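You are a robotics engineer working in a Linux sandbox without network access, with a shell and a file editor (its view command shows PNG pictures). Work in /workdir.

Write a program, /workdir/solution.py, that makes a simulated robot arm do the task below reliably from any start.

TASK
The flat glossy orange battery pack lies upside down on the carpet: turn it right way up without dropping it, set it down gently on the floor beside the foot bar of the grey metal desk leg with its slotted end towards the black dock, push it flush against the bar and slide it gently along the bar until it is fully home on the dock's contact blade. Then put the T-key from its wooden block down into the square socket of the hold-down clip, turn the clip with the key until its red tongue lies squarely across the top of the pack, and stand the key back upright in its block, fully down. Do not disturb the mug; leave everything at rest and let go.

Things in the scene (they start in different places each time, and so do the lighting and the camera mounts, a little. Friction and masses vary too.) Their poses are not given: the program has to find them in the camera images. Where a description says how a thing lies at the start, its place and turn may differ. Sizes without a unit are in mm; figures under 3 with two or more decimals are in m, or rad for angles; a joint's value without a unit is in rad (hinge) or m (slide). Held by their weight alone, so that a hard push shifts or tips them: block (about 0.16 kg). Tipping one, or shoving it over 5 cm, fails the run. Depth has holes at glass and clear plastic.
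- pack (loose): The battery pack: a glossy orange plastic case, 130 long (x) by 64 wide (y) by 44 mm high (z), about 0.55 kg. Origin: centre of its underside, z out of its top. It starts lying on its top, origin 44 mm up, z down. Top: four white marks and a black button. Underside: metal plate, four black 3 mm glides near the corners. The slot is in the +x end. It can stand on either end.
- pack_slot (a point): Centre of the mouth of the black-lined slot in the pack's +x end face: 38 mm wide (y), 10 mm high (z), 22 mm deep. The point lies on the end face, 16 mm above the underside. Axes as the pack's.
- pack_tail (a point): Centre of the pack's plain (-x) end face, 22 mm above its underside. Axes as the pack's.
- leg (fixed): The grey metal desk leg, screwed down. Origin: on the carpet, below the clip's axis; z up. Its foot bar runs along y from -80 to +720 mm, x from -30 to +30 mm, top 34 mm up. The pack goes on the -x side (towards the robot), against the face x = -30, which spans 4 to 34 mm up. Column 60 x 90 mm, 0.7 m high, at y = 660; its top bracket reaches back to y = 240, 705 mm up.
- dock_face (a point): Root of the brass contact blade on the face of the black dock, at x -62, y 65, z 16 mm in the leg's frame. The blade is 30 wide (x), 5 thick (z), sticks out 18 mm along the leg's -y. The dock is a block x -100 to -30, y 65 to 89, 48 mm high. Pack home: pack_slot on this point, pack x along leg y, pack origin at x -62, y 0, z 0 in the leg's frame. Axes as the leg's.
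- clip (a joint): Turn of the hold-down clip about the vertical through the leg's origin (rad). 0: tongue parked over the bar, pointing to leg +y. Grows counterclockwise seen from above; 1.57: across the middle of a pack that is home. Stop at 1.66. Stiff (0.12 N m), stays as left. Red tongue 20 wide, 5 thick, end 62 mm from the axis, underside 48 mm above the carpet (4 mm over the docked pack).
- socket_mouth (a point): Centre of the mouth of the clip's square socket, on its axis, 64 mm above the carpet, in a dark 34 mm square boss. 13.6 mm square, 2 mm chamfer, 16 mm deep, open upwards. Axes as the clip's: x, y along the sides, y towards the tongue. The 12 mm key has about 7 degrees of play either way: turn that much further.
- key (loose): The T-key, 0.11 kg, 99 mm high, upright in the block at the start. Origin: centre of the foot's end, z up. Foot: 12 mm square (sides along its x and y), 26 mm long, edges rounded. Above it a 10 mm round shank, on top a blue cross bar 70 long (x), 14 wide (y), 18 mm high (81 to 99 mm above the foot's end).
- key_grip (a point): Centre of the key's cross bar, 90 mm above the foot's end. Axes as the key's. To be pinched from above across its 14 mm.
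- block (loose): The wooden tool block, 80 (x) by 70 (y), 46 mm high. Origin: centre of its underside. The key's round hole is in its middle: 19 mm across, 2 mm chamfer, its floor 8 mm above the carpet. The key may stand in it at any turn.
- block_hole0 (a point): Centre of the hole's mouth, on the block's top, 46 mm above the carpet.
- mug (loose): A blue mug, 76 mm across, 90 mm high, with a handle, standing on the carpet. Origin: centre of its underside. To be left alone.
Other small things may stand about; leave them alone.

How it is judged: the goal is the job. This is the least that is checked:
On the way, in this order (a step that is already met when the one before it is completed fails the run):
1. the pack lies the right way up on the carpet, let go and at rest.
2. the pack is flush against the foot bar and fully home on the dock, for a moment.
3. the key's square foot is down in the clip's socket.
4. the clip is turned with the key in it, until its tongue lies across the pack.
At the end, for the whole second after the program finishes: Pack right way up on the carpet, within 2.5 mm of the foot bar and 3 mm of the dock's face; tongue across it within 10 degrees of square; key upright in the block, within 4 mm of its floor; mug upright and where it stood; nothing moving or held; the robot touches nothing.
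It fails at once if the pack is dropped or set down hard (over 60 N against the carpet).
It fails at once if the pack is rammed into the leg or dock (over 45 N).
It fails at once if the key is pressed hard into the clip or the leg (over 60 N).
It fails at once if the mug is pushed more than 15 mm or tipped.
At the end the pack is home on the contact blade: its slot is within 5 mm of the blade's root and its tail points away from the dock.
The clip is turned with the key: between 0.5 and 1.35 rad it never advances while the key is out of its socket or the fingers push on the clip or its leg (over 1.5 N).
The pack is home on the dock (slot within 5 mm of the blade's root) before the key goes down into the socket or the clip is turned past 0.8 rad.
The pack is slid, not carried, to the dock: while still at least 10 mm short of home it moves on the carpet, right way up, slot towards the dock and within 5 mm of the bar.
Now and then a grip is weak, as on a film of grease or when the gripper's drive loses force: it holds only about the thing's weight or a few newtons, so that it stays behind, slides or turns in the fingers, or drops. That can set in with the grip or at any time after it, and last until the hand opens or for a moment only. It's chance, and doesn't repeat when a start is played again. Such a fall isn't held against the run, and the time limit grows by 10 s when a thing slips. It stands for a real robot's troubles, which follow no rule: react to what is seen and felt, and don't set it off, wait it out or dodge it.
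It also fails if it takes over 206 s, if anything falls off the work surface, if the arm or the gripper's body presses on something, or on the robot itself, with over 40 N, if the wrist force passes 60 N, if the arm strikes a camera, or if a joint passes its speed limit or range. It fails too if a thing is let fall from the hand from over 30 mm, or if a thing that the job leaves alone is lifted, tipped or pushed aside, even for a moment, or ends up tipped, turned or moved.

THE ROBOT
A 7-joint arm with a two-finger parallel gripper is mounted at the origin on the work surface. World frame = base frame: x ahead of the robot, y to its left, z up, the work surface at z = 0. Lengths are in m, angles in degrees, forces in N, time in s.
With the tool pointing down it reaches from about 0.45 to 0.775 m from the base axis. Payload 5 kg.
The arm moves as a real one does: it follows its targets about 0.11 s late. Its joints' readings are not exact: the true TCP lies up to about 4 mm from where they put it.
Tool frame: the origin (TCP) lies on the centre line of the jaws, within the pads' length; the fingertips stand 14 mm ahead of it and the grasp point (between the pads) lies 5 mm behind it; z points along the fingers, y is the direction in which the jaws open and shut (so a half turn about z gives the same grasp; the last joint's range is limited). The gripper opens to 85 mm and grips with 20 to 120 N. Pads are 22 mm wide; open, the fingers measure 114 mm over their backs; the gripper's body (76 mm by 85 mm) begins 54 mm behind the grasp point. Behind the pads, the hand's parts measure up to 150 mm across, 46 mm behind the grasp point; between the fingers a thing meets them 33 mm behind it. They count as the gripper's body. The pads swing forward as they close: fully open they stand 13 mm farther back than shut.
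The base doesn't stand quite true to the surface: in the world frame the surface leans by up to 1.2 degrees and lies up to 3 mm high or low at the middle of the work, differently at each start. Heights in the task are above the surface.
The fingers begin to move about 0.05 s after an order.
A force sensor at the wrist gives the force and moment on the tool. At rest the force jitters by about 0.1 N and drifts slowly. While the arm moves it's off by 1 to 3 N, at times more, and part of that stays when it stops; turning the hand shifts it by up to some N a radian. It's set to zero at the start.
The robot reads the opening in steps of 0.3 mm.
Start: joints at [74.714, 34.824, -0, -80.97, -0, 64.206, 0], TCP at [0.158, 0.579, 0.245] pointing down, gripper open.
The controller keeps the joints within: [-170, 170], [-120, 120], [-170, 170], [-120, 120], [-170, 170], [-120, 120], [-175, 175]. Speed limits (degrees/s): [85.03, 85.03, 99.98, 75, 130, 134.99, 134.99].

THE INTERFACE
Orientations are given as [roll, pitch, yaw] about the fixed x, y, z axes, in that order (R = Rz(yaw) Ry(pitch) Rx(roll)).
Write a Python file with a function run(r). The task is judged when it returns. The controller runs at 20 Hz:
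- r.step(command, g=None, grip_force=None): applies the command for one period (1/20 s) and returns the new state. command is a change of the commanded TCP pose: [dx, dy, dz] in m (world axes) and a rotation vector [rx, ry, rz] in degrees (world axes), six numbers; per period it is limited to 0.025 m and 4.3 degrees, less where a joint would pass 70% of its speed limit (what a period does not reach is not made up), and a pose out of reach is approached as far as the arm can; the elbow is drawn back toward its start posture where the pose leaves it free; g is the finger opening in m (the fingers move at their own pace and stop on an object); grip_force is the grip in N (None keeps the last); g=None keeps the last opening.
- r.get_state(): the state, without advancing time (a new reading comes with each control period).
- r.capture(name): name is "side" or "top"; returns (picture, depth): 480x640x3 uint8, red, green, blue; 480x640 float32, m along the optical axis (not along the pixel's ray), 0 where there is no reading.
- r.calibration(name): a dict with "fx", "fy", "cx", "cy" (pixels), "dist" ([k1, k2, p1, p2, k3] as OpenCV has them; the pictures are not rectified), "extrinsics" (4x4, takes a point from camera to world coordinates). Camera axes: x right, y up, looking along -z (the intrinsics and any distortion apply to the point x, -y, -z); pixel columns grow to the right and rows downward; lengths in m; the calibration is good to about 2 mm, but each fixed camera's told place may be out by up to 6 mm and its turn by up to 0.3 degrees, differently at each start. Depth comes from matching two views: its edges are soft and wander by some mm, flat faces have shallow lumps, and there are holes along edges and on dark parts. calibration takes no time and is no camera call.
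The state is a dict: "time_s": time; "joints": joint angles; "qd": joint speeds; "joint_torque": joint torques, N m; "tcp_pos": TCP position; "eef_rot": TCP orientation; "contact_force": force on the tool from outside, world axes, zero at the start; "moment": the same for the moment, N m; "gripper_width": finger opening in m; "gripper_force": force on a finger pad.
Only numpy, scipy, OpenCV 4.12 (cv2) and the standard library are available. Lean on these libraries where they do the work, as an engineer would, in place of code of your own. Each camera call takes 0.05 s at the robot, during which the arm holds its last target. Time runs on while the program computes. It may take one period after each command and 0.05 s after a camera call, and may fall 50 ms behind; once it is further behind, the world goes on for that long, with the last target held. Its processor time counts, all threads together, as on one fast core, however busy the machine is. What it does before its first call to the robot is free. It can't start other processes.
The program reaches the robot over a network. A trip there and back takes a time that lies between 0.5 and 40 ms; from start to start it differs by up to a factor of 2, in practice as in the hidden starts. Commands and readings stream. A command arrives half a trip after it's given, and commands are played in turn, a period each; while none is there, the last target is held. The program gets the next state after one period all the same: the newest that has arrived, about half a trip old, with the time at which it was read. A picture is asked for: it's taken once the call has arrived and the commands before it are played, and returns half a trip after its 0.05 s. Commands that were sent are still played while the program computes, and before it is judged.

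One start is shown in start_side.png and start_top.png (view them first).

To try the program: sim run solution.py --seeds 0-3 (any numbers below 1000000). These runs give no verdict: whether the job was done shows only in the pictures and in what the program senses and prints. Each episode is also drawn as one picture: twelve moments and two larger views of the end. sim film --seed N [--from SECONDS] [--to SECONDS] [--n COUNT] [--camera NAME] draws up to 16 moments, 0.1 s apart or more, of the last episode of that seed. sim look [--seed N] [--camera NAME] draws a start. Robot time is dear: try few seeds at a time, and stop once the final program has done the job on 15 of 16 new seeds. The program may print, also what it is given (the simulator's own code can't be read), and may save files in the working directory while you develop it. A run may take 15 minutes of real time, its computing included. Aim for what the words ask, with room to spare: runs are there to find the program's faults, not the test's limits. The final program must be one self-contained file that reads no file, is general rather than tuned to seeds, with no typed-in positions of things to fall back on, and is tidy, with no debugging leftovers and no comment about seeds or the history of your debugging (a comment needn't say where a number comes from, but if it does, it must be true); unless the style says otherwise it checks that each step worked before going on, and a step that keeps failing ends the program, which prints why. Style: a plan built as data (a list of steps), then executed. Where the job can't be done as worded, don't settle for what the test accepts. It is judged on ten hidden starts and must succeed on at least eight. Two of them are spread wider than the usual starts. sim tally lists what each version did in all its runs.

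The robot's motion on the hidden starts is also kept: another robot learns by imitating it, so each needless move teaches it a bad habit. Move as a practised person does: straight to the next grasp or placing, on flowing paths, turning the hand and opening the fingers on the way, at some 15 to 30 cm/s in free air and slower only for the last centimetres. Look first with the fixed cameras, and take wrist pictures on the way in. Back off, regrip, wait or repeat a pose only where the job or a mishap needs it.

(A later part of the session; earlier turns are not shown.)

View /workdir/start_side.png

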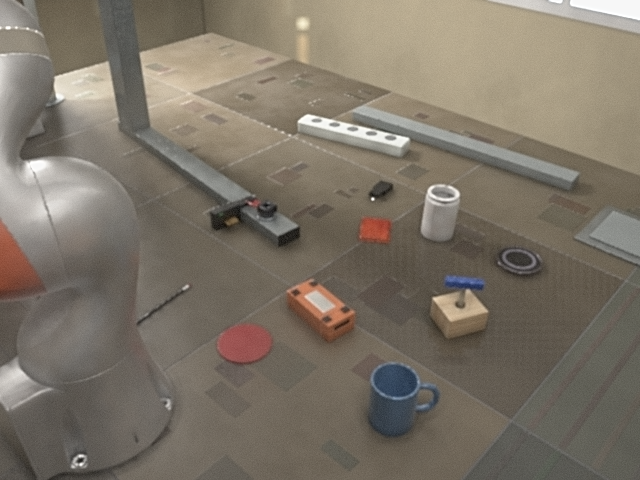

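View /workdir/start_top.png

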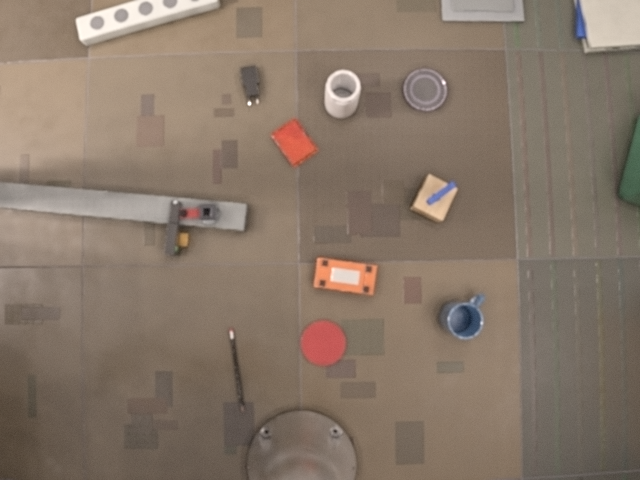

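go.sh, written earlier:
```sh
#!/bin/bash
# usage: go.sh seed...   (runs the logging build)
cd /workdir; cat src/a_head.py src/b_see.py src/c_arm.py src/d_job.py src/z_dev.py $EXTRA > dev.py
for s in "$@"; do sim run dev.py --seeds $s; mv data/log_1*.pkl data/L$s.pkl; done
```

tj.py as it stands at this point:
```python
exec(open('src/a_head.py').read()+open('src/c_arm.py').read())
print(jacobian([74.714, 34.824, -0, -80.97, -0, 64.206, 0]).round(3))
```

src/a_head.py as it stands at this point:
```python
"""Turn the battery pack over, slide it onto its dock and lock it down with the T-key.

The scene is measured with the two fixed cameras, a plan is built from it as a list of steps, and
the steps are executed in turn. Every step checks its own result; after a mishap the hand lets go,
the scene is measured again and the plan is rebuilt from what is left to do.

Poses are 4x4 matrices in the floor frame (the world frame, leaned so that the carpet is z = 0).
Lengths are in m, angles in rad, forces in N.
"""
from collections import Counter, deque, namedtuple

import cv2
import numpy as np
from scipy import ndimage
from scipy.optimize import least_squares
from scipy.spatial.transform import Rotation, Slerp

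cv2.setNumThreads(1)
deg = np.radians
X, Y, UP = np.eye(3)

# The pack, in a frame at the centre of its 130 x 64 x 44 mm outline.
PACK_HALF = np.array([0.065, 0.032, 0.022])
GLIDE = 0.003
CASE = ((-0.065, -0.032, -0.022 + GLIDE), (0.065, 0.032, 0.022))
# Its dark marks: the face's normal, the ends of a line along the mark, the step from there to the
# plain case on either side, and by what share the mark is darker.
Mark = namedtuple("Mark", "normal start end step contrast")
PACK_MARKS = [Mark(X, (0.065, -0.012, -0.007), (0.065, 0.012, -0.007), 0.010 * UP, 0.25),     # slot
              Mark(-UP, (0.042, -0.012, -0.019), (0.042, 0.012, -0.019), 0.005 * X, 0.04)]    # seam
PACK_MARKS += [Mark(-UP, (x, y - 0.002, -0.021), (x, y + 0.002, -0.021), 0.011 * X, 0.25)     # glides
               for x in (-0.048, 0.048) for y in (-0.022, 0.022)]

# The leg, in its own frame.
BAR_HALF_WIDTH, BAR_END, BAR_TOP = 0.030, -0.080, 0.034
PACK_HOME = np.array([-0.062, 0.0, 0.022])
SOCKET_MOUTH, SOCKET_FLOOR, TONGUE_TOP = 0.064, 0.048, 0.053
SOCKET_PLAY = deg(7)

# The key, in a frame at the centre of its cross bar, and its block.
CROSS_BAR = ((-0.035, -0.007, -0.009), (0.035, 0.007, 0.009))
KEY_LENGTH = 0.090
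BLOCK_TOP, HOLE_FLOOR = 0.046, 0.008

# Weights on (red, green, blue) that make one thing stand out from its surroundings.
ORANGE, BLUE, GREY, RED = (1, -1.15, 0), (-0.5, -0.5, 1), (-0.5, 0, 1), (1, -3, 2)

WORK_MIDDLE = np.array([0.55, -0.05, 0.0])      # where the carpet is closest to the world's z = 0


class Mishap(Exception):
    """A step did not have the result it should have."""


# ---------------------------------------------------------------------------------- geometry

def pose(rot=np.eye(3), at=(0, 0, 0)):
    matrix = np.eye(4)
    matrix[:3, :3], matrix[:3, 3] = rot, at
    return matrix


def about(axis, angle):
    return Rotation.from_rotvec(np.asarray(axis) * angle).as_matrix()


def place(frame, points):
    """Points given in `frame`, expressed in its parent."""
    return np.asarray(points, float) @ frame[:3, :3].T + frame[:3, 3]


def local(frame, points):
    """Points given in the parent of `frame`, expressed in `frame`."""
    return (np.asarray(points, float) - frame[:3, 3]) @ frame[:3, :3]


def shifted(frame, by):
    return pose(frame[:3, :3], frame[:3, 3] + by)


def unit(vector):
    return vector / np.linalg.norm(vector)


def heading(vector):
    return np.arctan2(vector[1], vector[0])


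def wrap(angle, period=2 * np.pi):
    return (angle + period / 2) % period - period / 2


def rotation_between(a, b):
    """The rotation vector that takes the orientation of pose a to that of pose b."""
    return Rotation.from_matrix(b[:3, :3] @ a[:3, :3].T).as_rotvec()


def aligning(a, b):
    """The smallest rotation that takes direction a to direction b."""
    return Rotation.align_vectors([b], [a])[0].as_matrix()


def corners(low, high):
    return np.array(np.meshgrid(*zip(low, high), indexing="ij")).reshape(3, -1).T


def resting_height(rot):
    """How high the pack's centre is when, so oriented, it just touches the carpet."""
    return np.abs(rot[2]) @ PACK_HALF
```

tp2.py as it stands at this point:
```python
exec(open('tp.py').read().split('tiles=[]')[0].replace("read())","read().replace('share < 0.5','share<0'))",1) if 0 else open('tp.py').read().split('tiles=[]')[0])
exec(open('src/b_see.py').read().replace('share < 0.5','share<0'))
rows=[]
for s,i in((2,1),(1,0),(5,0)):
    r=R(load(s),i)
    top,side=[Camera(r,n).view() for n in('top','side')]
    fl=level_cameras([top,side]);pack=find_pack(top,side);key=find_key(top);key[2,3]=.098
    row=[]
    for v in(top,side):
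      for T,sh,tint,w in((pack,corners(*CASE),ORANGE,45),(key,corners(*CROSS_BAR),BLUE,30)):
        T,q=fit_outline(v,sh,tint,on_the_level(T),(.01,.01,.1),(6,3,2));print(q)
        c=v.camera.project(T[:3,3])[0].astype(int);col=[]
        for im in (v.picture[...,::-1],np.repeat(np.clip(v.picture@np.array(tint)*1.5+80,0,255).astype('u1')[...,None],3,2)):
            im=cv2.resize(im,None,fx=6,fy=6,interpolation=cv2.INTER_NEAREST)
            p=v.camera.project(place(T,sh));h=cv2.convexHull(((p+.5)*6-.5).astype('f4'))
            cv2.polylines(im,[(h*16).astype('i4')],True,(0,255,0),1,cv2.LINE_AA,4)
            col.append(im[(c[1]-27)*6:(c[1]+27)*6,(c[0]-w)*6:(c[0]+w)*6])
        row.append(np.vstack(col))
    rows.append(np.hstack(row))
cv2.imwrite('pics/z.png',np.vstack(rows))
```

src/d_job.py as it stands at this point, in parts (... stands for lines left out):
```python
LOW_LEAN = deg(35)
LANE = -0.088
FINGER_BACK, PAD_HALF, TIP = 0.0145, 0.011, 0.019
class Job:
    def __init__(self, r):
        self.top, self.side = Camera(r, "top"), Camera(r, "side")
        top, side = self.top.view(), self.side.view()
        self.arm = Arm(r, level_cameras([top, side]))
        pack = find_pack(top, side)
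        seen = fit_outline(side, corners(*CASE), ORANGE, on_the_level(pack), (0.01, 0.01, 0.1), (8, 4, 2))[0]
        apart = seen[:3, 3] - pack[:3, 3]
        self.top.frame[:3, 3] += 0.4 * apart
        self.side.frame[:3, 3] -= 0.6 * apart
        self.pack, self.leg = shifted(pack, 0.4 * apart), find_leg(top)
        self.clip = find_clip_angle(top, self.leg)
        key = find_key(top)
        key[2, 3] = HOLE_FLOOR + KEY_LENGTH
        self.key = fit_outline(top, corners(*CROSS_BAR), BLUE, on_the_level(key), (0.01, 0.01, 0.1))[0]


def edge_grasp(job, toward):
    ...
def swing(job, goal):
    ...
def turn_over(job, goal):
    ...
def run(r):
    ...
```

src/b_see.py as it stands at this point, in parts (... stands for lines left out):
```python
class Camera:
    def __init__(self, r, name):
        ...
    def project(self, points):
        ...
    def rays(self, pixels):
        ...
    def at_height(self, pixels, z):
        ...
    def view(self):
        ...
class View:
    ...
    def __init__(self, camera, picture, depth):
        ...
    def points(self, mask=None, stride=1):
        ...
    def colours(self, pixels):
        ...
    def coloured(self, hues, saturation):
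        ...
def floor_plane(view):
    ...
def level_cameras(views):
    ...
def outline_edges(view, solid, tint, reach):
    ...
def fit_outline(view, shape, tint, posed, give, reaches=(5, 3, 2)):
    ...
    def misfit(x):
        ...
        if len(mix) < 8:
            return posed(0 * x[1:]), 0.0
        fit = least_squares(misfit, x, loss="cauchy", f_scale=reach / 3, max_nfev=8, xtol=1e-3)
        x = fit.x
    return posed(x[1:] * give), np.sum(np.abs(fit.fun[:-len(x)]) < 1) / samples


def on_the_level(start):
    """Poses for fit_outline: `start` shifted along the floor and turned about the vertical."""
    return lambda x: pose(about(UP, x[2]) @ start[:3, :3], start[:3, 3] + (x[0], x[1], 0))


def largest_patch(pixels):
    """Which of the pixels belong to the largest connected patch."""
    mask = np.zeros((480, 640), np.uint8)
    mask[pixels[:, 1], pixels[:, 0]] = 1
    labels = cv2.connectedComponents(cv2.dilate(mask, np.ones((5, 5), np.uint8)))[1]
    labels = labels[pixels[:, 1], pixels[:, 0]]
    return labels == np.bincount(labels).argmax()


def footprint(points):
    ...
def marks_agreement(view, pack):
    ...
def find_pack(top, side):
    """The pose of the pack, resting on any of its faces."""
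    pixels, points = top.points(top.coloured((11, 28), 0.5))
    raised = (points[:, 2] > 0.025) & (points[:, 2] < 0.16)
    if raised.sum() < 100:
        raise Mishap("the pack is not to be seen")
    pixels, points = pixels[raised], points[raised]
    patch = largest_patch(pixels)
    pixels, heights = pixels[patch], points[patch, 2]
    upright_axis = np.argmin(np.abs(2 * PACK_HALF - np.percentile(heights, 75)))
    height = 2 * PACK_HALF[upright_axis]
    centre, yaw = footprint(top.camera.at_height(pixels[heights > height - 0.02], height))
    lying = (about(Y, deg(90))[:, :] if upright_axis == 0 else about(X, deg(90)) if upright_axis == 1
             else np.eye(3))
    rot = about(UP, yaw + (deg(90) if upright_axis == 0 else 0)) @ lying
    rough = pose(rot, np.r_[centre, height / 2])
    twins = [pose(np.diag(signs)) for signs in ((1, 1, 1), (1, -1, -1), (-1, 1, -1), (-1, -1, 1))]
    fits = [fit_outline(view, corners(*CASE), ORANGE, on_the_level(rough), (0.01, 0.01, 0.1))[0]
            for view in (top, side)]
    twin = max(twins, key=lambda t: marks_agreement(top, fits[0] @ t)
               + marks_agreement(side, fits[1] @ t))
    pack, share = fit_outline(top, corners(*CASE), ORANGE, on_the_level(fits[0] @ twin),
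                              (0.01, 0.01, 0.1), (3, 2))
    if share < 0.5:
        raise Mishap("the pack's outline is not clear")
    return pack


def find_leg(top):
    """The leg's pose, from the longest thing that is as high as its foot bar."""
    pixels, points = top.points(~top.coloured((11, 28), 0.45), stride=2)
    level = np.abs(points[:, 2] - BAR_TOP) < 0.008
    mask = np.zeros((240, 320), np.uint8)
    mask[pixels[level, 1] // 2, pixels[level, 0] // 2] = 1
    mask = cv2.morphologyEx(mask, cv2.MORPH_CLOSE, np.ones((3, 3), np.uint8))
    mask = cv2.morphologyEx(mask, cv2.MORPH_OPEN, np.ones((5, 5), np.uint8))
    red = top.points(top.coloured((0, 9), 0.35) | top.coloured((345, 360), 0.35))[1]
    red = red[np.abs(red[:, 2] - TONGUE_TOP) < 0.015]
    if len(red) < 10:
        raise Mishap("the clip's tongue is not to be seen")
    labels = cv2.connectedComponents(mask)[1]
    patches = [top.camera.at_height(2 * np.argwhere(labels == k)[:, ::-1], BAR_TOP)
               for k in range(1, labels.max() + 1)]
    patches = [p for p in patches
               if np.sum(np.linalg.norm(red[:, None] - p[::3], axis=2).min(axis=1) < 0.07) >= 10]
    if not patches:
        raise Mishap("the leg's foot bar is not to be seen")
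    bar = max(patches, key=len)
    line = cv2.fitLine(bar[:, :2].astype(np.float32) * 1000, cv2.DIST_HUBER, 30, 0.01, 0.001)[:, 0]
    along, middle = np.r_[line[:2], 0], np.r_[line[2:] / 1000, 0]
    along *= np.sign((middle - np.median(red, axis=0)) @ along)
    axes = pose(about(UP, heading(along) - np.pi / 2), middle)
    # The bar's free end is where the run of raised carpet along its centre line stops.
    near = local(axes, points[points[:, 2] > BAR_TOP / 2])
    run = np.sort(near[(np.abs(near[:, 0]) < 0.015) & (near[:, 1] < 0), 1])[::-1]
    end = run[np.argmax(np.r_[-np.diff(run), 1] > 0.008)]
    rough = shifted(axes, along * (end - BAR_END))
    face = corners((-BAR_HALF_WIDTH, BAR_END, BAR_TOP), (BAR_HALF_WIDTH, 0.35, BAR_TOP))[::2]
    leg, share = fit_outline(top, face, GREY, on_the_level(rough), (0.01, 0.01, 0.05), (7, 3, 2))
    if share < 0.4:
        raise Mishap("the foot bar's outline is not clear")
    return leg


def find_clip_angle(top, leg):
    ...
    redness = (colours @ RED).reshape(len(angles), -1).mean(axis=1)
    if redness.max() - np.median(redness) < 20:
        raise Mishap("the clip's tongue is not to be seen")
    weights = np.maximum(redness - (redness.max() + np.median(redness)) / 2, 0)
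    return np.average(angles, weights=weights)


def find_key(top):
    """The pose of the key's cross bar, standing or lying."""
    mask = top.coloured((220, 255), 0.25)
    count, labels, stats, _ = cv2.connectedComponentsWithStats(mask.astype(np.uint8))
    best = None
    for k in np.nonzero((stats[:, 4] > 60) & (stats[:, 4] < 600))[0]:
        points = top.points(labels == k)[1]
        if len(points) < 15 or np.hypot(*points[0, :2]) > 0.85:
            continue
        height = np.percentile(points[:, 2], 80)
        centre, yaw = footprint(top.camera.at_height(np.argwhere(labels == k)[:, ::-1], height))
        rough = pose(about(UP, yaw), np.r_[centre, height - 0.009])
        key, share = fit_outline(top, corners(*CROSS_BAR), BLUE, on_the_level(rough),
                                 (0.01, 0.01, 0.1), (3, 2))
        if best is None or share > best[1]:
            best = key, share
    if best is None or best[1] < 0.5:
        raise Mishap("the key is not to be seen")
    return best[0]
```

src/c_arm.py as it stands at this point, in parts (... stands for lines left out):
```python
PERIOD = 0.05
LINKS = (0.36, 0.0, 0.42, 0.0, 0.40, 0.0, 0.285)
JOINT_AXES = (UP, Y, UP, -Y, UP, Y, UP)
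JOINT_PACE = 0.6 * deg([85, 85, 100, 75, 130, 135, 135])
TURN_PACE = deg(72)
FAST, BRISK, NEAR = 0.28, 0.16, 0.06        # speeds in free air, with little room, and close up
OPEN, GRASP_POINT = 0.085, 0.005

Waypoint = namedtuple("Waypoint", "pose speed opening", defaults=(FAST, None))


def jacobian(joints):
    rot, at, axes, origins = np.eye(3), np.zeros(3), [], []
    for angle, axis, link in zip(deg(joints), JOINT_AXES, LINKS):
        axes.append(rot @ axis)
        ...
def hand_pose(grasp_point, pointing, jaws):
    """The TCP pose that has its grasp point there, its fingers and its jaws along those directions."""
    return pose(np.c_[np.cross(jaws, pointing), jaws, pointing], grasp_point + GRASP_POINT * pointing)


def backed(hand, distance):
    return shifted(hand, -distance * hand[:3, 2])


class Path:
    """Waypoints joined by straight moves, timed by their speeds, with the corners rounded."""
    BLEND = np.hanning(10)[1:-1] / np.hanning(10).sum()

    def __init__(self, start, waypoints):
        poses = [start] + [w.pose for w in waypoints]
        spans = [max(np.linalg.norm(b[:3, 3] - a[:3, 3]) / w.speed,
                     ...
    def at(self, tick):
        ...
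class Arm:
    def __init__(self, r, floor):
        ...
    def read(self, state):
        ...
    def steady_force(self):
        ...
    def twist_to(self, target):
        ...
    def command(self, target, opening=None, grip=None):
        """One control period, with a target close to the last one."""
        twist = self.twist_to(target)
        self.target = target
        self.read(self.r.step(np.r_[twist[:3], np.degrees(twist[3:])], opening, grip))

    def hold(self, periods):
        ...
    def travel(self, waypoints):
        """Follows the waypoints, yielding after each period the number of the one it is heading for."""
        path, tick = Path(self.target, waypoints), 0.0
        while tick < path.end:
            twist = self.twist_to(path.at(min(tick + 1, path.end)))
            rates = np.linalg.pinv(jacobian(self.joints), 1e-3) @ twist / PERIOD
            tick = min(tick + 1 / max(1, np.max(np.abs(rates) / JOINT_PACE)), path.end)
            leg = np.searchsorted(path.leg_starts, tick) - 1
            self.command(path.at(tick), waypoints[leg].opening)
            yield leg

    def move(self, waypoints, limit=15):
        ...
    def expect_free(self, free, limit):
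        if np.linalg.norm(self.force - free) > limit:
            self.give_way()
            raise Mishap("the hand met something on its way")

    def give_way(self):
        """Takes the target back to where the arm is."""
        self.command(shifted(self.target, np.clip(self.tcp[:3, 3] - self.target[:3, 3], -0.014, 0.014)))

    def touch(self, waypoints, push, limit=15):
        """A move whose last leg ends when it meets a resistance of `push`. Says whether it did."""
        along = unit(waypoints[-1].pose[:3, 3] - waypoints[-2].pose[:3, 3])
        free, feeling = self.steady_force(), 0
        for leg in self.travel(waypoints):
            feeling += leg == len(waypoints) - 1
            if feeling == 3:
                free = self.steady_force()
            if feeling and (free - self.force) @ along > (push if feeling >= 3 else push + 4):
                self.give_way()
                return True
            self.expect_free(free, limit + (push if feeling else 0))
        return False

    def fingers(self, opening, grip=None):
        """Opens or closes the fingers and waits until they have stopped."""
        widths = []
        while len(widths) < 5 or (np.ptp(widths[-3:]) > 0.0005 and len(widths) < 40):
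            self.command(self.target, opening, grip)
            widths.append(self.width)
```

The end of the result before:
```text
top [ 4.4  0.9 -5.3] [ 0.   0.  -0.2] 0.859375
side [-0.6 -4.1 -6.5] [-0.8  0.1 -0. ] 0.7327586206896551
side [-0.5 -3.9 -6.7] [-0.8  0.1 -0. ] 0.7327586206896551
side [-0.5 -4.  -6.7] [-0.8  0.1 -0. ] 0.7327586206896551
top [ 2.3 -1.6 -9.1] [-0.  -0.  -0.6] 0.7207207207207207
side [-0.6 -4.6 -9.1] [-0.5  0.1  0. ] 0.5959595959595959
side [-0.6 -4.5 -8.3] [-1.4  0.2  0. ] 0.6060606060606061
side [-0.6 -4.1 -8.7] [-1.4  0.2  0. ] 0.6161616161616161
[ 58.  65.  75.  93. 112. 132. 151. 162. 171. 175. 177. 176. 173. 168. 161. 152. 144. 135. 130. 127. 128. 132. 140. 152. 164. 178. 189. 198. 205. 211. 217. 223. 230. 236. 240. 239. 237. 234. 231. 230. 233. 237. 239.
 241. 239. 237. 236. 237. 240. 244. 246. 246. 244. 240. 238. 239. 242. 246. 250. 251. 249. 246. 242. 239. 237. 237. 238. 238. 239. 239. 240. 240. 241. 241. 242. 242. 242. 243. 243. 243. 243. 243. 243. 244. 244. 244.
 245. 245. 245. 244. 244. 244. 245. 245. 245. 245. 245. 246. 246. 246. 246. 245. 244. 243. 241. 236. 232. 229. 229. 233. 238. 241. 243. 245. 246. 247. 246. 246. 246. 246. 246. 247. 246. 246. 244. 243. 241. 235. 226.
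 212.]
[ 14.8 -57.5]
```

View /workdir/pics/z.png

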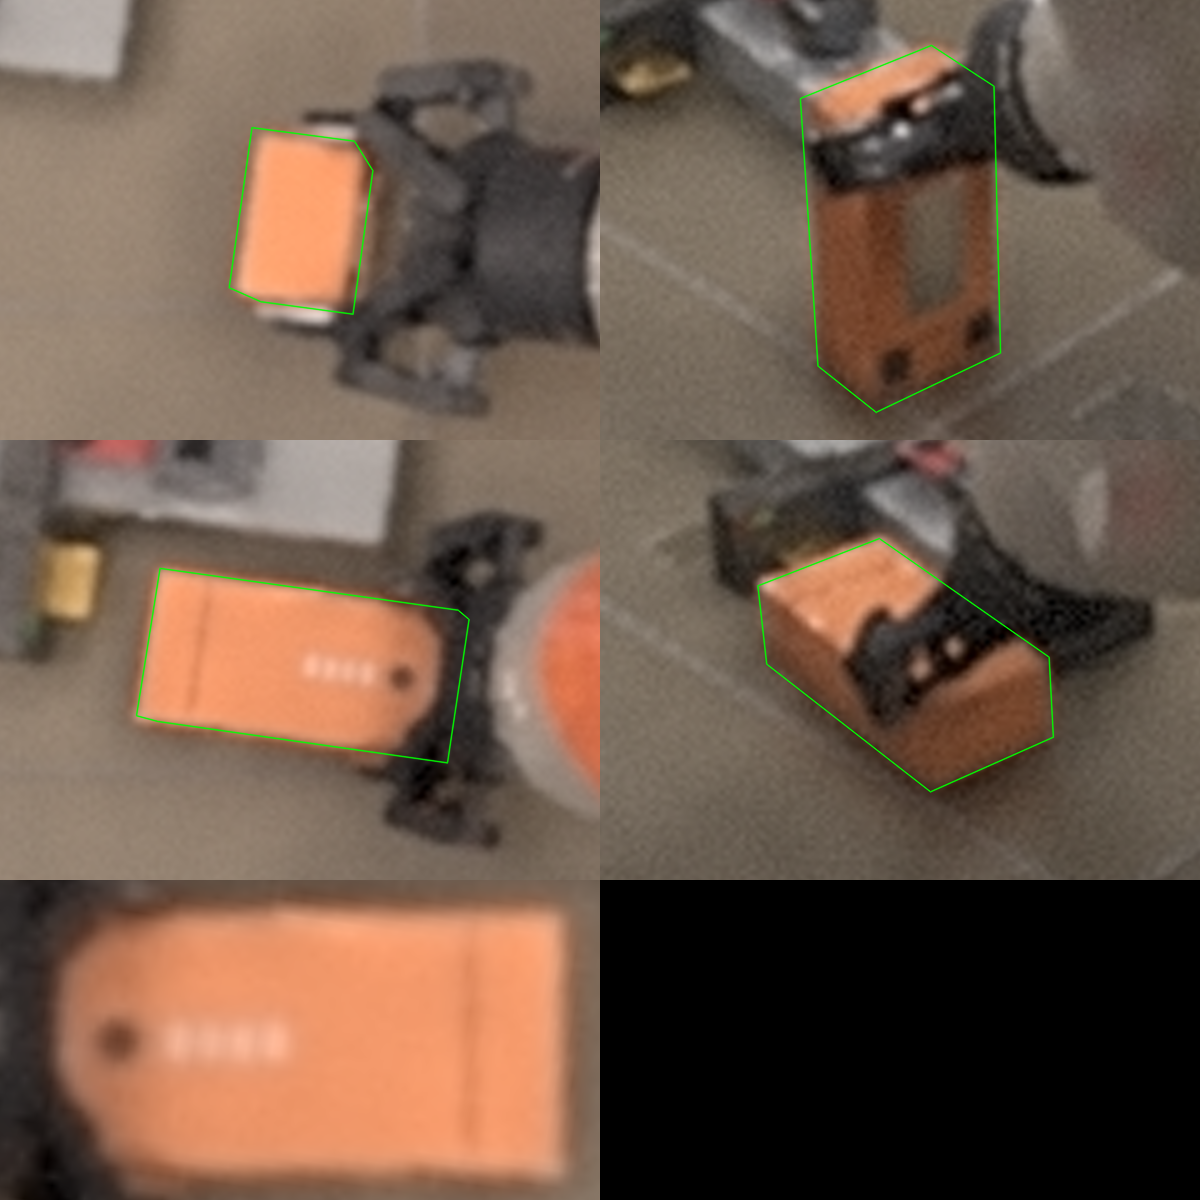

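```bash
cd /workdir; python3 - <<'E'
s=open('src/a_head.py').read()
a=s.index('PACK_MARKS = [');b=s.index('# The leg, in its own')
s=s[:a]+'''PACK_MARKS = [
    Mark(X, (0.065, -0.012, -0.007), (0.065, 0.012, -0.007), 0.010 * UP, 0.25),         # slot
    Mark(UP, (-0.047, 0, 0.022), (-0.044, 0, 0.022), 0.012 * Y, 0.15),                  # button
    Mark(UP, (0.042, -0.012, 0.022), (0.042, 0.012, 0.022), 0.005 * X, 0.04),           # seam
    Mark(-UP, (0.042, -0.012, -0.019), (0.042, 0.012, -0.019), 0.005 * X, 0.04),
    *(Mark(-UP, (x, y - 0.002, -0.021), (x, y + 0.002, -0.021), 0.011 * X, 0.25)        # glides
      for x in (-0.048, 0.048) for y in (-0.022, 0.022))]

'''+s[b:]
s=s.replace('CASE = ((-0.065, -0.032, -0.022 + GLIDE), (0.065, 0.032, 0.022))','CASE = np.array(list(product((-0.065, 0.065), (-0.032, 0.032), (-0.022 + GLIDE, 0.022))))\nPACK_WEIGHT = 5.5')
s=s.replace('CROSS_BAR = ((-0.035, -0.007, -0.009), (0.035, 0.007, 0.009))','CROSS_BAR = np.array(list(product((-0.035, 0.035), (-0.007, 0.007), (-0.009, 0.009))))')
s=s.replace('namedtuple\n\nimport','namedtuple\nfrom itertools import product\n\nimport')
a=s.index('def corners');b=s.index('def resting_height')
s=s[:a]+'''def turned(frame, axis, angle):
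    """The frame, turned about its own origin."""
    return pose(about(axis, angle) @ frame[:3, :3], frame[:3, 3])


'''+s[b:]
open('src/a_head.py','w').write(s)

s=open('src/b_see.py').read()
s=s.replace('corners(*CASE)','CASE').replace('corners(*CROSS_BAR)','CROSS_BAR')
s=s.replace("corners((-BAR_HALF_WIDTH, BAR_END, BAR_TOP), (BAR_HALF_WIDTH, 0.35, BAR_TOP))[::2]","np.array(list(product((-BAR_HALF_WIDTH, BAR_HALF_WIDTH), (BAR_END, 0.35), [BAR_TOP])))")
a=s.index('def on_the_level');b=s.index('def largest_patch')
s=s[:a]+'''def fit_on_floor(view, shape, tint, start, reaches=(5, 3, 2)):
    """fit_outline for a thing that may be shifted along the floor and turned about the vertical."""
    return fit_outline(view, shape, tint, lambda x: turned(shifted(start, (x[0], x[1], 0)), UP, x[2]),
                       (0.01, 0.01, 0.1), reaches)


def fit_in_hand(view, shape, tint, start, jaws, reaches=(7, 4, 2)):
    """fit_outline for a thing that may have slid and turned between the jaws."""
    ahead = np.cross(jaws, UP)
    return fit_outline(view, shape, tint,
                       lambda x: turned(shifted(start, x[0] * ahead + x[1] * UP), jaws, x[2]),
                       (0.01, 0.01, 0.2), reaches)


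'''+s[b:]
s=s.replace('''    lying = (about(Y, deg(90))[:, :] if upright_axis == 0 else about(X, deg(90)) if upright_axis == 1
             else np.eye(3))
    rot = about(UP, yaw + (deg(90) if upright_axis == 0 else 0)) @ lying
    rough = pose(rot, np.r_[centre, height / 2])
''','''    on_end, on_side, flat = np.c_[UP, X, Y], np.c_[X, UP, -Y], np.eye(3)
    rough = pose(about(UP, yaw) @ (on_end, on_side, flat)[upright_axis], np.r_[centre, height / 2])
''')
s=s.replace('''[fit_outline(view, CASE, ORANGE, on_the_level(rough), (0.01, 0.01, 0.1))[0]
            for view in (top, side)]''','[fit_on_floor(view, CASE, ORANGE, rough, (7, 4, 2))[0] for view in (top, side)]')
s=s.replace('''fit_outline(top, CASE, ORANGE, on_the_level(fits[0] @ twin),
                              (0.01, 0.01, 0.1), (3, 2))
    if share < 0.5''','''fit_on_floor(top, CASE, ORANGE, fits[0] @ twin, (3, 2))
    if share < 0.4''')
s=s.replace('fit_outline(top, face, GREY, on_the_level(rough), (0.01, 0.01, 0.05), (7, 3, 2))','fit_on_floor(top, face, GREY, rough, (7, 3, 2))')
a=s.index('def find_key')
s=s[:a]+'''def shank_side(top, bar):
    """The way a lying key's shank points: to the side of the cross bar where the floor is higher."""
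    points = local(bar, top.points(stride=1)[1])
    near = (np.abs(points[:, 0]) < 0.025) & (np.abs(np.abs(points[:, 1]) - 0.055) < 0.030)
    points = points[near]
    ridge = np.where(np.abs(points[:, 0]) < 0.006, 1.0, -0.3) * np.clip(points[:, 2], -0.015, 0.01)
    return bar[:3, 1] * np.sign(ridge[points[:, 1] > 0].mean() - ridge[points[:, 1] < 0].mean())


def find_key(top, leg):
    """The key's pose, and where it is: "block", "socket" or "floor"."""
    mask = top.coloured((220, 255), 0.25)
    _, labels, stats, _ = cv2.connectedComponentsWithStats(mask.astype(np.uint8))
    candidates = []
    for k in np.nonzero((stats[:, 4] > 60) & (stats[:, 4] < 600))[0]:
        points = top.points(labels == k)[1]
        if len(points) < 15 or np.hypot(*points[0, :2]) > 0.85:
            continue
        if np.percentile(points[:, 2], 80) < 0.06:
            where, height = "floor", max(0.007, np.median(points[:, 2]) - 0.007)
        elif np.linalg.norm(np.median(points[:, :2], axis=0) - leg[:2, 3]) < 0.03:
            where, height = "socket", SOCKET_FLOOR + KEY_LENGTH
        else:
            where, height = "block", HOLE_FLOOR + KEY_LENGTH
        centre, yaw = footprint(top.camera.at_height(np.argwhere(labels == k)[:, ::-1], height))
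        rough = pose(about(UP, yaw), np.r_[centre, height])
        if where == "floor":
            shank = shank_side(top, rough)
            rough[:3, :3] = np.c_[np.cross(UP, -shank), UP, -shank]
        key, share = fit_on_floor(top, CROSS_BAR, BLUE, rough, (3, 2))
        candidates.append((share, key, where))
    share, key, where = max(candidates, key=lambda c: c[0], default=(0, None, None))
    if share < 0.5:
        raise Mishap("the key is not to be seen")
    return key, where

'''
open('src/b_see.py','w').write(s)
E
cat > src/c_arm.py <<'E'

# ---------------------------------------------------------------------------------- the arm

PERIOD, LAG = 0.05, 0.15
LINKS = (0.36, 0.0, 0.42, 0.0, 0.40, 0.0, 0.285)
JOINT_AXES = (UP, Y, UP, -Y, UP, Y, UP)
JOINT_PACE = 0.55 * deg([85, 85, 100, 75, 130, 135, 135])
TURN_PACE = deg(72)
FAST, BRISK, NEAR, FEEL = 0.28, 0.16, 0.06, 0.010       # free air, little room, close up, contact
FORCE_LIMIT = 18

OPEN = 0.085
GRASP_POINT, FINGERTIP, PAD_HALF = 0.005, 0.019, 0.011  # behind the TCP; ahead of the grasp point
SENSOR = 0.165                  # the wrist sensor's distance behind the TCP
HAND_MOMENT = 1.08              # N m, of the hand's own weight when it is held level

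Waypoint = namedtuple("Waypoint", "pose speed opening", defaults=(FAST, None))


def jacobian(joints):
    rot, at, axes, origins = np.eye(3), np.zeros(3), [], []
    for angle, axis, link in zip(joints, JOINT_AXES, LINKS):
        axes.append(rot @ axis)
        origins.append(at)
        rot = rot @ cv2.Rodrigues(axis * angle)[0]
        at = at + link * rot[:, 2]
    return np.vstack([np.cross(axes, at - np.array(origins)).T, np.transpose(axes)])


def hand_pose(grasp_point, pointing, jaws):
    """The TCP pose that has its grasp point there, its fingers and its jaws along those directions."""
    return pose(np.c_[np.cross(jaws, pointing), jaws, pointing], grasp_point + GRASP_POINT * pointing)


def hand_down(grasp_point, yaw):
    return hand_pose(np.asarray(grasp_point), -UP, about(UP, yaw) @ -Y)


def hand_yaw(hand):
    return heading(hand[:3, 1]) + np.pi / 2


def backed(hand, distance):
    return shifted(hand, -distance * hand[:3, 2])


def halfway(a, b):
    return turned(shifted(a, (b[:3, 3] - a[:3, 3]) / 2), rotation_between(a, b), 0.5)


class Path:
    """Waypoints joined by straight moves, timed by their speeds, with the corners rounded."""
    BLEND = np.hanning(10)[1:-1] / np.hanning(10).sum()

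    def __init__(self, start, waypoints):
        poses = [start] + [w.pose for w in waypoints]
        spans = [max(np.linalg.norm(b[:3, 3] - a[:3, 3]) / w.speed,
                     np.linalg.norm(rotation_between(a, b)) / TURN_PACE, 1e-3)
                 for a, b, w in zip(poses, poses[1:], waypoints)]
        knots = np.r_[0, np.cumsum(spans)] / PERIOD
        margin = len(self.BLEND) - 1
        ticks = np.clip(np.arange(-margin, np.ceil(knots[-1]) + margin), 0, knots[-1])
        poses = np.array(poses)
        quats = Slerp(knots, Rotation.from_matrix(poses[:, :3, :3]))(ticks).as_quat()
        quats[1:] *= np.cumprod(np.sign((quats[1:] * quats[:-1]).sum(axis=1)))[:, None]
        columns = [np.interp(ticks, knots, c) for c in poses[:, :3, 3].T] + list(quats.T)
        self.samples = np.array([np.convolve(c, self.BLEND, "valid") for c in columns]).T
        self.samples = np.vstack([self.samples, [c[-1] for c in columns]])
        self.end = len(self.samples) - 1
        self.leg_starts = np.r_[0, knots[1:-1] + margin / 2]

    def at(self, tick):
        index = min(int(tick), self.end - 1)
        sample = self.samples[index] + (tick - index) * (self.samples[index + 1] - self.samples[index])
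        return pose(Rotation.from_quat(sample[3:]).as_matrix(), sample[:3])


class Arm:
    """The arm in the floor frame. `target` is the commanded pose, `tcp` the measured one."""

    def __init__(self, r, floor):
        self.r, self.floor = r, floor
        self.forces = deque(maxlen=3)
        self.read(r.get_state())
        self.target = self.tcp

    def read(self, state):
        rot = Rotation.from_euler("xyz", state["eef_rot"], degrees=True).as_matrix()
        self.tcp = np.linalg.inv(self.floor) @ pose(rot, state["tcp_pos"])
        self.force = state["contact_force"] @ self.floor[:3, :3]
        # The sensor's moment includes that of the hand's own weight.
        own = HAND_MOMENT * np.cross(rot[:, 2], -UP)
        self.moment = (state["moment"] - own) @ self.floor[:3, :3]
        self.joints_ahead = deg(state["joints"] + LAG * np.asarray(state["qd"]))
        self.width, self.squeeze = state["gripper_width"], state["gripper_force"]
        self.forces.append(self.force)

    def recalibrate(self, offset):
        """Takes note that the arm reads `offset` more than the cameras do for the same place."""
        self.floor = self.floor @ pose(at=offset)
        self.tcp, self.target = shifted(self.tcp, -offset), shifted(self.target, -offset)

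    def steady_force(self):
        return np.mean(self.forces, axis=0)

    def twist_to(self, target):
        lean = self.floor[:3, :3]
        return np.r_[lean @ (target[:3, 3] - self.target[:3, 3]),
                     lean @ rotation_between(self.target, target)]

    def command(self, target, opening=None, grip=None):
        """One control period, with a target close to the last one."""
        twist = self.twist_to(target)
        self.target = target
        self.read(self.r.step(np.r_[twist[:3], np.degrees(twist[3:])], opening, grip))

    def hold(self, periods):
        for _ in range(periods):
            self.command(self.target)

    def travel(self, waypoints, watch=None):
        """Follows the waypoints, yielding after each period the number of the one it is heading for.

        `watch` is called each period and may name a trouble, which stops the move.
        """
        path, tick = Path(self.target, waypoints), 0.0
        while tick < path.end:
            twist = self.twist_to(path.at(min(tick + 1, path.end)))
            rates = np.linalg.pinv(jacobian(self.joints_ahead), 1e-3) @ twist / PERIOD
            tick = min(tick + 1 / max(1, np.max(np.abs(rates) / JOINT_PACE)), path.end)
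            leg = np.searchsorted(path.leg_starts, tick) - 1
            self.command(path.at(tick), waypoints[leg].opening)
            yield leg
            if tick > 5 and np.linalg.norm(self.force) > FORCE_LIMIT:
                self.give_way(0.001 * unit(self.force))
                raise Mishap("the hand met something on its way")
            trouble = watch and watch()
            if trouble:
                self.give_way()
                raise Mishap(trouble)

    def move(self, waypoints, watch=None):
        for _ in self.travel(waypoints, watch):
            pass

    def give_way(self, further=0.0):
        """Takes the target back to where the arm is."""
        self.command(shifted(self.target, np.clip(self.tcp[:3, 3] + further - self.target[:3, 3],
                                                  -0.012, 0.012)))

    def touch(self, waypoints, push, watch=None):
        """A move whose last leg ends when it meets a resistance of `push`.

        Returns the TCP's pose at that moment, or None if it met nothing.
        """
        along = unit(waypoints[-1].pose[:3, 3] - waypoints[-2].pose[:3, 3])
        free, feeling = None, 0
        for leg in self.travel(waypoints, lambda: not feeling and watch and watch()):
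            feeling += leg == len(waypoints) - 1
            if feeling and (free - self.force) @ along > push + 2 * (feeling < 5):
                contact = self.tcp
                self.give_way(-0.0003 * along)
                return contact
            if feeling in (0, 5):
                free = self.steady_force()
        return None

    def fingers(self, opening, grip=None):
        """Opens or closes the fingers and waits until they have stopped."""
        widths = []
        while len(widths) < 4 or (abs(widths[-1] - widths[-2]) > 0.0005 and len(widths) < 30):
            self.command(self.target, opening, grip)
            widths.append(self.width)

    def release(self, opening):
        self.fingers(opening)
        self.target = self.tcp      # at rest and unloaded, so this is where the arm was really sent

    def grasp(self, width, grip):
        """Closes lightly, then firms the grip while easing up, as the pads press down when they close."""
        self.command(self.target, grip=20)
        self.fingers(0.0)
        self.target = self.tcp
        if abs(self.width - width) > 0.005:
            raise Mishap(f"the fingers closed to {self.width * 1000:.0f} mm, not {width * 1000:.0f}")
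        for share in (0.5, 0.75, 1.0):
            self.command(shifted(self.target, 0.0003 * UP), grip=share * grip)

E
cat > src/d_job.py <<'E'

# ---------------------------------------------------------------------------------- what is known

class Job:
    """The arm, the cameras and what is known of the scene."""

    def __init__(self, r):
        self.top, self.side = Camera(r, "top"), Camera(r, "side")
        top, side = self.top.view(), self.side.view()
        self.arm = Arm(r, level_cameras([top, side]))
        # Both cameras are a little off; where they disagree about the pack, they meet in between.
        pack = find_pack(top, side)
        apart = fit_on_floor(side, CASE, ORANGE, pack, (8, 4, 2))[0][:3, 3] - pack[:3, 3]
        self.top.frame[:3, 3] += 0.4 * apart
        self.side.frame[:3, 3] -= 0.6 * apart
        self.pack, self.leg = shifted(pack, 0.4 * apart), find_leg(top)
        self.clip = find_clip_angle(top, self.leg)
        self.key, self.key_place = find_key(top, self.leg)
        self.stowed_key = self.key          # the key's pose when it stands in its block
        self.held = None                    # "pack" or "key"
        self.hold = None                    # the hand's pose in the frame of what it holds
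        self.calibrated = False

    def look(self):
        top, side = self.top.view(), self.side.view()
        self.pack = find_pack(top, side)
        self.key, self.key_place = find_key(top, self.leg)
        self.clip = find_clip_angle(top, self.leg)

    def pack_by_leg(self):
        """The pack's centre in the leg's frame, and how far it is turned from pointing at the dock."""
        pack = np.linalg.inv(self.leg) @ self.pack
        return pack[:3, 3], wrap(heading(pack[:3, 0]) - np.pi / 2)

    def pack_is_home(self):
        centre, askew = self.pack_by_leg()
        return (self.pack[2, 2] > 0.9 and abs(askew) < deg(5)
                and np.all(np.abs(centre - PACK_HOME)[:2] < 0.004))

    def clip_is_across(self):
        return abs(self.clip - np.pi / 2) < deg(7)


# ---------------------------------------------------------------------------------- turning the pack

LOW_LEAN = deg(35)          # of the hand from the vertical, when it holds the pack close to the floor
CLEARANCE = 0.013           # under the pack while it is turned
LANE = -0.087               # the pack's x by the leg, with room for a finger between it and the bar
# Poses of the pack in the leg's frame: on its slot end, short of the bar, and laid down beside it.
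STANDING = pose(np.c_[-UP, -X, Y], (LANE, -0.175, PACK_HALF[0]))
BESIDE_BAR = pose(about(UP, np.pi / 2), (LANE, -0.050, PACK_HALF[2]))


def half_size(pack, direction):
    return np.abs(direction @ pack[:3, :3]) @ PACK_HALF


def reach_for(job, grasp, opening=OPEN):
    """Comes in along the fingers' direction, rising first if the hand is low and far away."""
    arm = job.arm
    way = [Waypoint(backed(grasp, 0.12), FAST, opening), Waypoint(backed(grasp, 0.03), BRISK),
           Waypoint(grasp, NEAR)]
    arm.move(way)


def take_pack(job, grasp):
    job.arm.grasp(2 * half_size(job.pack, grasp[:3, 1]), 80)
    job.held, job.hold = "pack", np.linalg.inv(job.pack) @ grasp


def take_by_edge(job):
    """Pinches the upper edge that a quarter turn is to keep on top, with the hand leaning over it."""
    arm, pack = job.arm, job.pack
    standing = abs(pack[2, 0]) > 0.5
    outward = pack[:3, 2] if standing else -pack[:3, 0]
    lean, inset, depth = (np.pi / 2 - LOW_LEAN, 0.014, 0.020) if standing else (LOW_LEAN, 0.020, 0.016)
    point = (pack[:3, 3] + outward * (half_size(pack, outward) - inset)
             + UP * (half_size(pack, UP) - depth))
    grasp = hand_pose(point, -outward * np.sin(lean) - UP * np.cos(lean), np.cross(outward, UP))
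    if np.linalg.norm(arm.target[:3, 3] - grasp[:3, 3]) < 0.04:
        # The open fingers are still round the pack: they only swing over its top.
        arm.move([Waypoint(shifted(halfway(arm.target, grasp), 0.018 * UP), BRISK, OPEN),
                  Waypoint(grasp, BRISK)])
    else:
        reach_for(job, grasp)
    take_pack(job, grasp)


def take_from_above(job, goal):
    """Pinches the pack across its width, with room in the wrist for the turn to `goal`."""
    pack = job.pack
    across = pack[:3, 1] if abs(pack[2, 1]) < 0.5 else pack[:3, 2]
    point = pack[:3, 3] + UP * (half_size(pack, UP) - 0.014)
    centre, askew = job.pack_by_leg()
    if centre[0] > LANE + 0.005 and abs(pack[2, 0]) < 0.5:
        # No room for a finger beside the bar: take it by the part that is past the bar's end.
        lengthwise = pack[:3, 0] * np.sign(pack[:3, 0] @ job.leg[:3, 1])
        point -= lengthwise * np.clip(centre[1] - BAR_END + 0.022, 0, 0.05)
    turn = rotation_between(pack, goal)[2]
    middle = heading(point) + wrap(heading(across) + np.pi / 2 + turn / 2 - heading(point), np.pi)
    grasp = hand_down(point, middle - turn / 2)
    reach_for(job, grasp)
    take_pack(job, grasp)


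def slip_watch(job):
    """Watches the wrist's moment for the pack's weight hanging where it should."""
    arm, misses = job.arm, deque([False] * 4, maxlen=4)
    width = arm.width

    def trouble():
        if abs(arm.width - width) > 0.005:
            return "the pack slipped out of the fingers"
        centre = (arm.tcp @ np.linalg.inv(job.hold))[:3, 3]
        lever = centre - backed(arm.tcp, SENSOR)[:3, 3]
        expected = np.cross(lever, -PACK_WEIGHT * UP)
        aloft = centre[2] > resting_height((arm.tcp @ np.linalg.inv(job.hold))[:3, :3]) + 0.005
        misses.append(aloft and np.linalg.norm(arm.moment - expected) > 0.12 + 0.3 * np.linalg.norm(expected))
        trace('slip', arm.moment, expected)
        return all(misses) and "the pack slipped in the fingers"
    return trouble


def lower_pack(job, goal, clearance=CLEARANCE, watch=None):
    """Turns and carries the held pack just above the floor, and lowers it until it rests."""
    arm = job.arm
    start = arm.target @ np.linalg.inv(job.hold)
    turn, way = rotation_between(start, goal), []
    for share in np.linspace(0, 1, 13):
        pack = turned(shifted(start, share * (goal[:3, 3] - start[:3, 3])), turn, share)
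        pack[2, 3] = resting_height(pack[:3, :3]) + np.interp(share, (0, 0.75, 1), (clearance, clearance, last_gap(job)))
        way.append(Waypoint(pack @ job.hold, BRISK))
    way.append(Waypoint(shifted(goal, -0.015 * UP) @ job.hold, FEEL))
    contact = arm.touch(way, 3.0, watch)
    if contact is None:
        raise Mishap("the pack did not come down on the carpet")
    return contact @ np.linalg.inv(job.hold)


def last_gap(job):
    return 0.008 if job.calibrated else CLEARANCE


def set_down(job, goal):
    """Brings the held pack to `goal`, makes sure by eye that it rests there, and lets go."""
    arm, before = job.arm, job.pack
    felt = lower_pack(job, goal, watch=slip_watch(job))
    top, side = job.top.view(), job.side.view()
    jaws = arm.tcp[:3, 1]
    sidelong, share = fit_in_hand(side, CASE, ORANGE, goal, jaws)
    tilt = np.linalg.norm(rotation_between(goal, sidelong))
    note('tilt', round(np.degrees(tilt), 1), round(share, 2), felt[:3, 3] - goal[:3, 3])
    if share > 0.35 and tilt > deg(4.5):
        raise Mishap("the pack came down tilted")
    job.pack, share = fit_on_floor(top, CASE, ORANGE, goal, (7, 4, 2))
    note('seen', round(share, 2), job.pack[:3, 3] - goal[:3, 3])
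    turn = felt[:3, :3] @ before[:3, :3].T
    if share < 0.4:
        job.pack = shifted(goal, (felt[:3, 3] - goal[:3, 3]) * (1, 1, 0))
    elif not job.calibrated and turn[2, 2] < 0.5:
        # What the arm was off by when it took the pack has been turned along with it, except along
        # the jaws, which centred it. So one quarter turn shows the whole offset.
        carried = (np.eye(3) - np.outer(jaws, jaws)) @ turn
        offset = np.linalg.solve(carried - np.eye(3), job.pack[:3, 3] - felt[:3, 3])
        note('offset', offset)
        if np.linalg.norm(offset) < 0.014:
            arm.recalibrate(offset)
            job.calibrated = True
    job.held = None
    arm.release(arm.width + 0.014)


def put_down_slipped_pack(job):
    """Looks how the pack now hangs in the fingers, and sets it on the nearest face that it can."""
    arm = job.arm
    arm.hold(4)
    if arm.width < 0.035:
        return
    side, jaws = job.side.view(), arm.tcp[:3, 1]
    expected = arm.tcp @ np.linalg.inv(job.hold)
    pivots = [turned(arm.tcp, jaws, a) @ np.linalg.inv(job.hold) for a in deg(np.arange(-75, 76, 15))]
    pivots = [p for p in pivots if p[2, 3] > resting_height(p[:3, :3]) - 0.02] or [expected]
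    pack, share = max((fit_in_hand(side, CASE, ORANGE, p, jaws, (9, 5, 2)) for p in pivots),
                      key=lambda fit: fit[1])
    note('slipped', np.degrees(rotation_between(expected, pack)).round().tolist(), pack[:3, 3] - expected[:3, 3], round(share, 2))
    job.hold = np.linalg.inv(pack) @ arm.tcp
    turns = []
    for face in np.r_[pack[:3, :3].T, -pack[:3, :3].T]:
        rot = aligning(face, UP) @ pack[:3, :3]
        goal = pose(rot, np.r_[pack[:2, 3], resting_height(rot)])
        if abs(face @ jaws) < 0.5 and (goal @ job.hold)[2, 2] < -np.cos(deg(68)):
            turns.append((face[2], goal))
    goal = max(turns, key=lambda t: t[0])[1]
    lower_pack(job, goal, max(0.006, pack[2, 3] - resting_height(pack[:3, :3])))


# ---------------------------------------------------------------------------------- docking the pack

PUSH_HEIGHT = 0.014         # of the fingertips
PUSH_OPENING = 0.018


def pusher(job, x, y, yaw, height=PUSH_HEIGHT):
    """The hand pointing down at a place in the leg's frame, to push with the pads' narrow sides."""
    return hand_down(place(job.leg, (x, y, height + FINGERTIP)), heading(job.leg[:3, 0]) + yaw)


def push_flush(job):
    arm = job.arm
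    (x, y, _), askew = job.pack_by_leg()
    start = x - PACK_HALF[1] - PAD_HALF - 0.010 - 0.02 * abs(askew)
    flush = PACK_HOME[0] - PACK_HALF[1] - PAD_HALF
    margin = 0.006 if job.calibrated else 0.012
    way = [Waypoint(backed(arm.target, 0.05), BRISK)] if arm.target[2, 3] < 0.06 else []
    way += [Waypoint(pusher(job, start, y, 0, 0.066), FAST, PUSH_OPENING),
            Waypoint(pusher(job, start, y, 0), BRISK),
            Waypoint(pusher(job, max(start, flush - margin), y, 0), 0.04),
            Waypoint(pusher(job, flush + margin, y, 0), FEEL)]
    contact = arm.touch(way, 6.0)
    if contact is None:
        raise Mishap("the pack did not meet the bar")
    offset = local(job.leg, contact[:3, 3])[0] - flush
    note('flush', offset)
    arm.recalibrate(offset * job.leg[:3, 0])
    job.pack = job.leg @ pose(BESIDE_BAR[:3, :3], (PACK_HOME[0], y, PACK_HOME[2]))


def slide_home(job):
    arm = job.arm
    y = job.pack_by_leg()[0][1]
    side = PACK_HOME[0] - PACK_HALF[1] - PAD_HALF - 0.016
    tail, home = y - PACK_HALF[0] - PAD_HALF, PACK_HOME[1] - PACK_HALF[0] - PAD_HALF
    line, quarter = PACK_HOME[0] - 0.005, -np.pi / 2
    # The push slants a little towards the bar, which keeps the pack against it.
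    way = [Waypoint(pusher(job, side, y - 0.005, 0), BRISK),
           Waypoint(pusher(job, side - 0.012, tail - 0.008, 0.65 * quarter), BRISK),
           Waypoint(pusher(job, side + 0.02, tail - 0.020, 0.9 * quarter), BRISK),
           Waypoint(pusher(job, line, tail - 0.012, quarter), BRISK),
           Waypoint(pusher(job, line + 0.0005, max(tail - 0.008, home - 0.024), quarter), 0.04),
           Waypoint(pusher(job, line + 0.0015, home + 0.010, quarter), 0.012)]
    contact = arm.touch(way, 9.0)
    offset = np.inf if contact is None else local(job.leg, contact[:3, 3])[1] - home
    note('home', offset)
    if abs(offset) > 0.008:
        raise Mishap("the pack did not stop at the dock's face")
    arm.recalibrate(offset * job.leg[:3, 1])
    job.pack = job.leg @ pose(BESIDE_BAR[:3, :3], PACK_HOME)


# ---------------------------------------------------------------------------------- the key

KEY_OPENING = 0.045
CARRY_HEIGHT = 0.090        # of the key's foot


def take_key(job):
    arm = job.arm
    grasp = hand_down(job.key[:3, 3], wrap(heading(job.key[:3, 0]), np.pi))
    way = []
    if arm.target[2, 3] < 0.06:
        away = -job.leg[:3, 1]
        way = [Waypoint(shifted(arm.target, 0.010 * away + 0.006 * UP), BRISK),
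               Waypoint(shifted(arm.target, 0.040 * away + 0.090 * UP))]
    arm.move(way + [Waypoint(backed(grasp, 0.055), FAST, KEY_OPENING),
                    Waypoint(backed(grasp, 0.015), BRISK), Waypoint(grasp, NEAR)])
    top = job.top.view()
    arm.grasp(0.014, 50)
    job.held, job.hold = "key", pose(np.diag([1, -1, -1]), (0, 0, -GRASP_POINT))
    job.key = grasp @ np.linalg.inv(job.hold)
    if job.key_place == "block":
        job.stowed_key = job.key
    p, share = fit_on_floor(top, CASE, ORANGE, job.pack)
    note('packhome', share, local(job.leg, p[:3, 3]) - PACK_HOME)


def key_at(job, foot, yaw):
    """The hand's pose that has the held key upright with its foot there."""
    return pose(about(UP, yaw), np.asarray(foot) + KEY_LENGTH * UP) @ job.hold


def key_foot(job, hand):
    return place(hand @ np.linalg.inv(job.hold), -KEY_LENGTH * UP)


def key_watch(job):
    width = job.arm.width
    return lambda: abs(job.arm.width - width) > 0.004 and "the key slipped out of the fingers"


def carry_key(job, mouth, yaw):
    """Draws the key straight up, carries it over and stops with its foot above `mouth`."""
    arm = job.arm
    foot = key_foot(job, arm.target)
    rim = {"block": BLOCK_TOP, "socket": SOCKET_MOUTH, "floor": 0}[job.key_place]
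    arm.move([Waypoint(shifted(arm.target, (rim + 0.004 - foot[2]) * UP), 0.10),
              Waypoint(shifted(arm.target, (CARRY_HEIGHT - foot[2]) * UP), BRISK),
              Waypoint(key_at(job, np.r_[mouth[:2], CARRY_HEIGHT], yaw)),
              Waypoint(key_at(job, mouth + 0.008 * UP, yaw), BRISK)], key_watch(job))
    arm.hold(2)
    snap(job, 'hover')


def seat_key(job, mouth, floor):
    arm = job.arm
    down = shifted(arm.target, (floor - 0.006 - key_foot(job, arm.target)[2]) * UP)
    contact = arm.touch([Waypoint(shifted(arm.target, -0.001 * UP), NEAR), Waypoint(down, 0.012)], 5)
    z = key_foot(job, contact)[2]
    note('seat', z - floor)
    arm.hold(3)
    snap(job, 'seat')
    if z > floor + 0.006:
        raise Mishap("the key did not go down")


def insert_key(job):
    yaw = heading(job.key[:3, 0]) - np.pi / 4
    yaw += wrap(heading(job.leg[:3, 0]) + job.clip - yaw, np.pi / 2)
    mouth = place(job.leg, SOCKET_MOUTH * UP)
    carry_key(job, mouth, yaw)
    seat_key(job, mouth, SOCKET_FLOOR)
    job.key_place = "socket"


def turn_clip(job):
    arm = job.arm
    foot = key_foot(job, arm.target) + 0.0015 * UP
    yaw = heading((arm.target @ np.linalg.inv(job.hold))[:3, 0])
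    end = yaw + np.pi / 2 - job.clip + SOCKET_PLAY
    arm.move([Waypoint(key_at(job, foot, yaw + deg(3)), NEAR), Waypoint(key_at(job, foot, end)),
              Waypoint(key_at(job, foot, end), NEAR)])
    arm.move([Waypoint(key_at(job, foot, end - 0.7 * SOCKET_PLAY))])


def stow_key(job):
    mouth = np.r_[job.stowed_key[:2, 3], BLOCK_TOP]
    carry_key(job, mouth, heading(job.stowed_key[:3, 0]))
    seat_key(job, mouth, HOLE_FLOOR)
    job.held = None
    job.arm.release(KEY_OPENING)
    job.arm.move([Waypoint(backed(job.arm.target, 0.07), BRISK)])
    top = job.top.view()
    note('clip', round(np.degrees(find_clip_angle(top, job.leg)), 1))
    snap(job, 'end')


def run(r):
    job = Job(r)
    note('start', job.leg[:3, 3], round(np.degrees(job.clip), 1))
    take_by_edge(job)
    set_down(job, job.leg @ STANDING)
    take_by_edge(job)
    set_down(job, job.leg @ BESIDE_BAR)
    for f in (push_flush, slide_home, take_key, insert_key, turn_clip, stow_key):
        f(job)
E
cat >> src/z_dev.py <<'E'
def trace(name,*a): LOG.setdefault(name,[]).append((SPY.t,)+a)
E
./go.sh 0
```

```text
seed 0: stopped at 30.74 s: the program stopped with an error, or used up its computing time (30.74 s, 0.07 s of it while the program computed)
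  peaks (forces smoothed over 0.04 s; joint_speed as a share of its limit): {'wrist_N': 20.7, 'joint_speed': 0.57}
  printed:
    Traceback (most recent call last):
      File "/workdir/dev.py", line 971, in run
        try: _run(SPY)
             ~~~~^^^^^
      File "/workdir/dev.py", line 946, in run
        f(job)
        ~^^^^^
      File "/workdir/dev.py", line 912, in insert_key
        seat_key(job, mouth, SOCKET_FLOOR)
        ~~~~~~~~^^^^^^^^^^^^^^^^^^^^^^^^^^
      File "/workdir/dev.py", line 904, in seat_key
        raise Mishap("the key did not go down")
    program.Mishap: the key did not go down
    0.00 start [588.4 206.2   0. ] 400.0
    7.46 tilt 300.0 750.0 [ 0.1 -0.   5.4]
    7.46 seen 900.0 [4.5 2.3 0. ]
    7.46 offset [-4.7 -3.8  1.5]
    13.06 tilt 0.0 670.0 [-0.3 -0.9  6.6]
    13.06 seen 710.0 [-2.3 -1.9  0. ]
    18.06 flush 3.9
    22.96 home 0.5
    26.23 packhome 973.0 [0.4 2.3 0. ]
    30.43 seat 14.2
seed 0 drawn, picture: /workdir/pics/film_11_0.png
1 run
```

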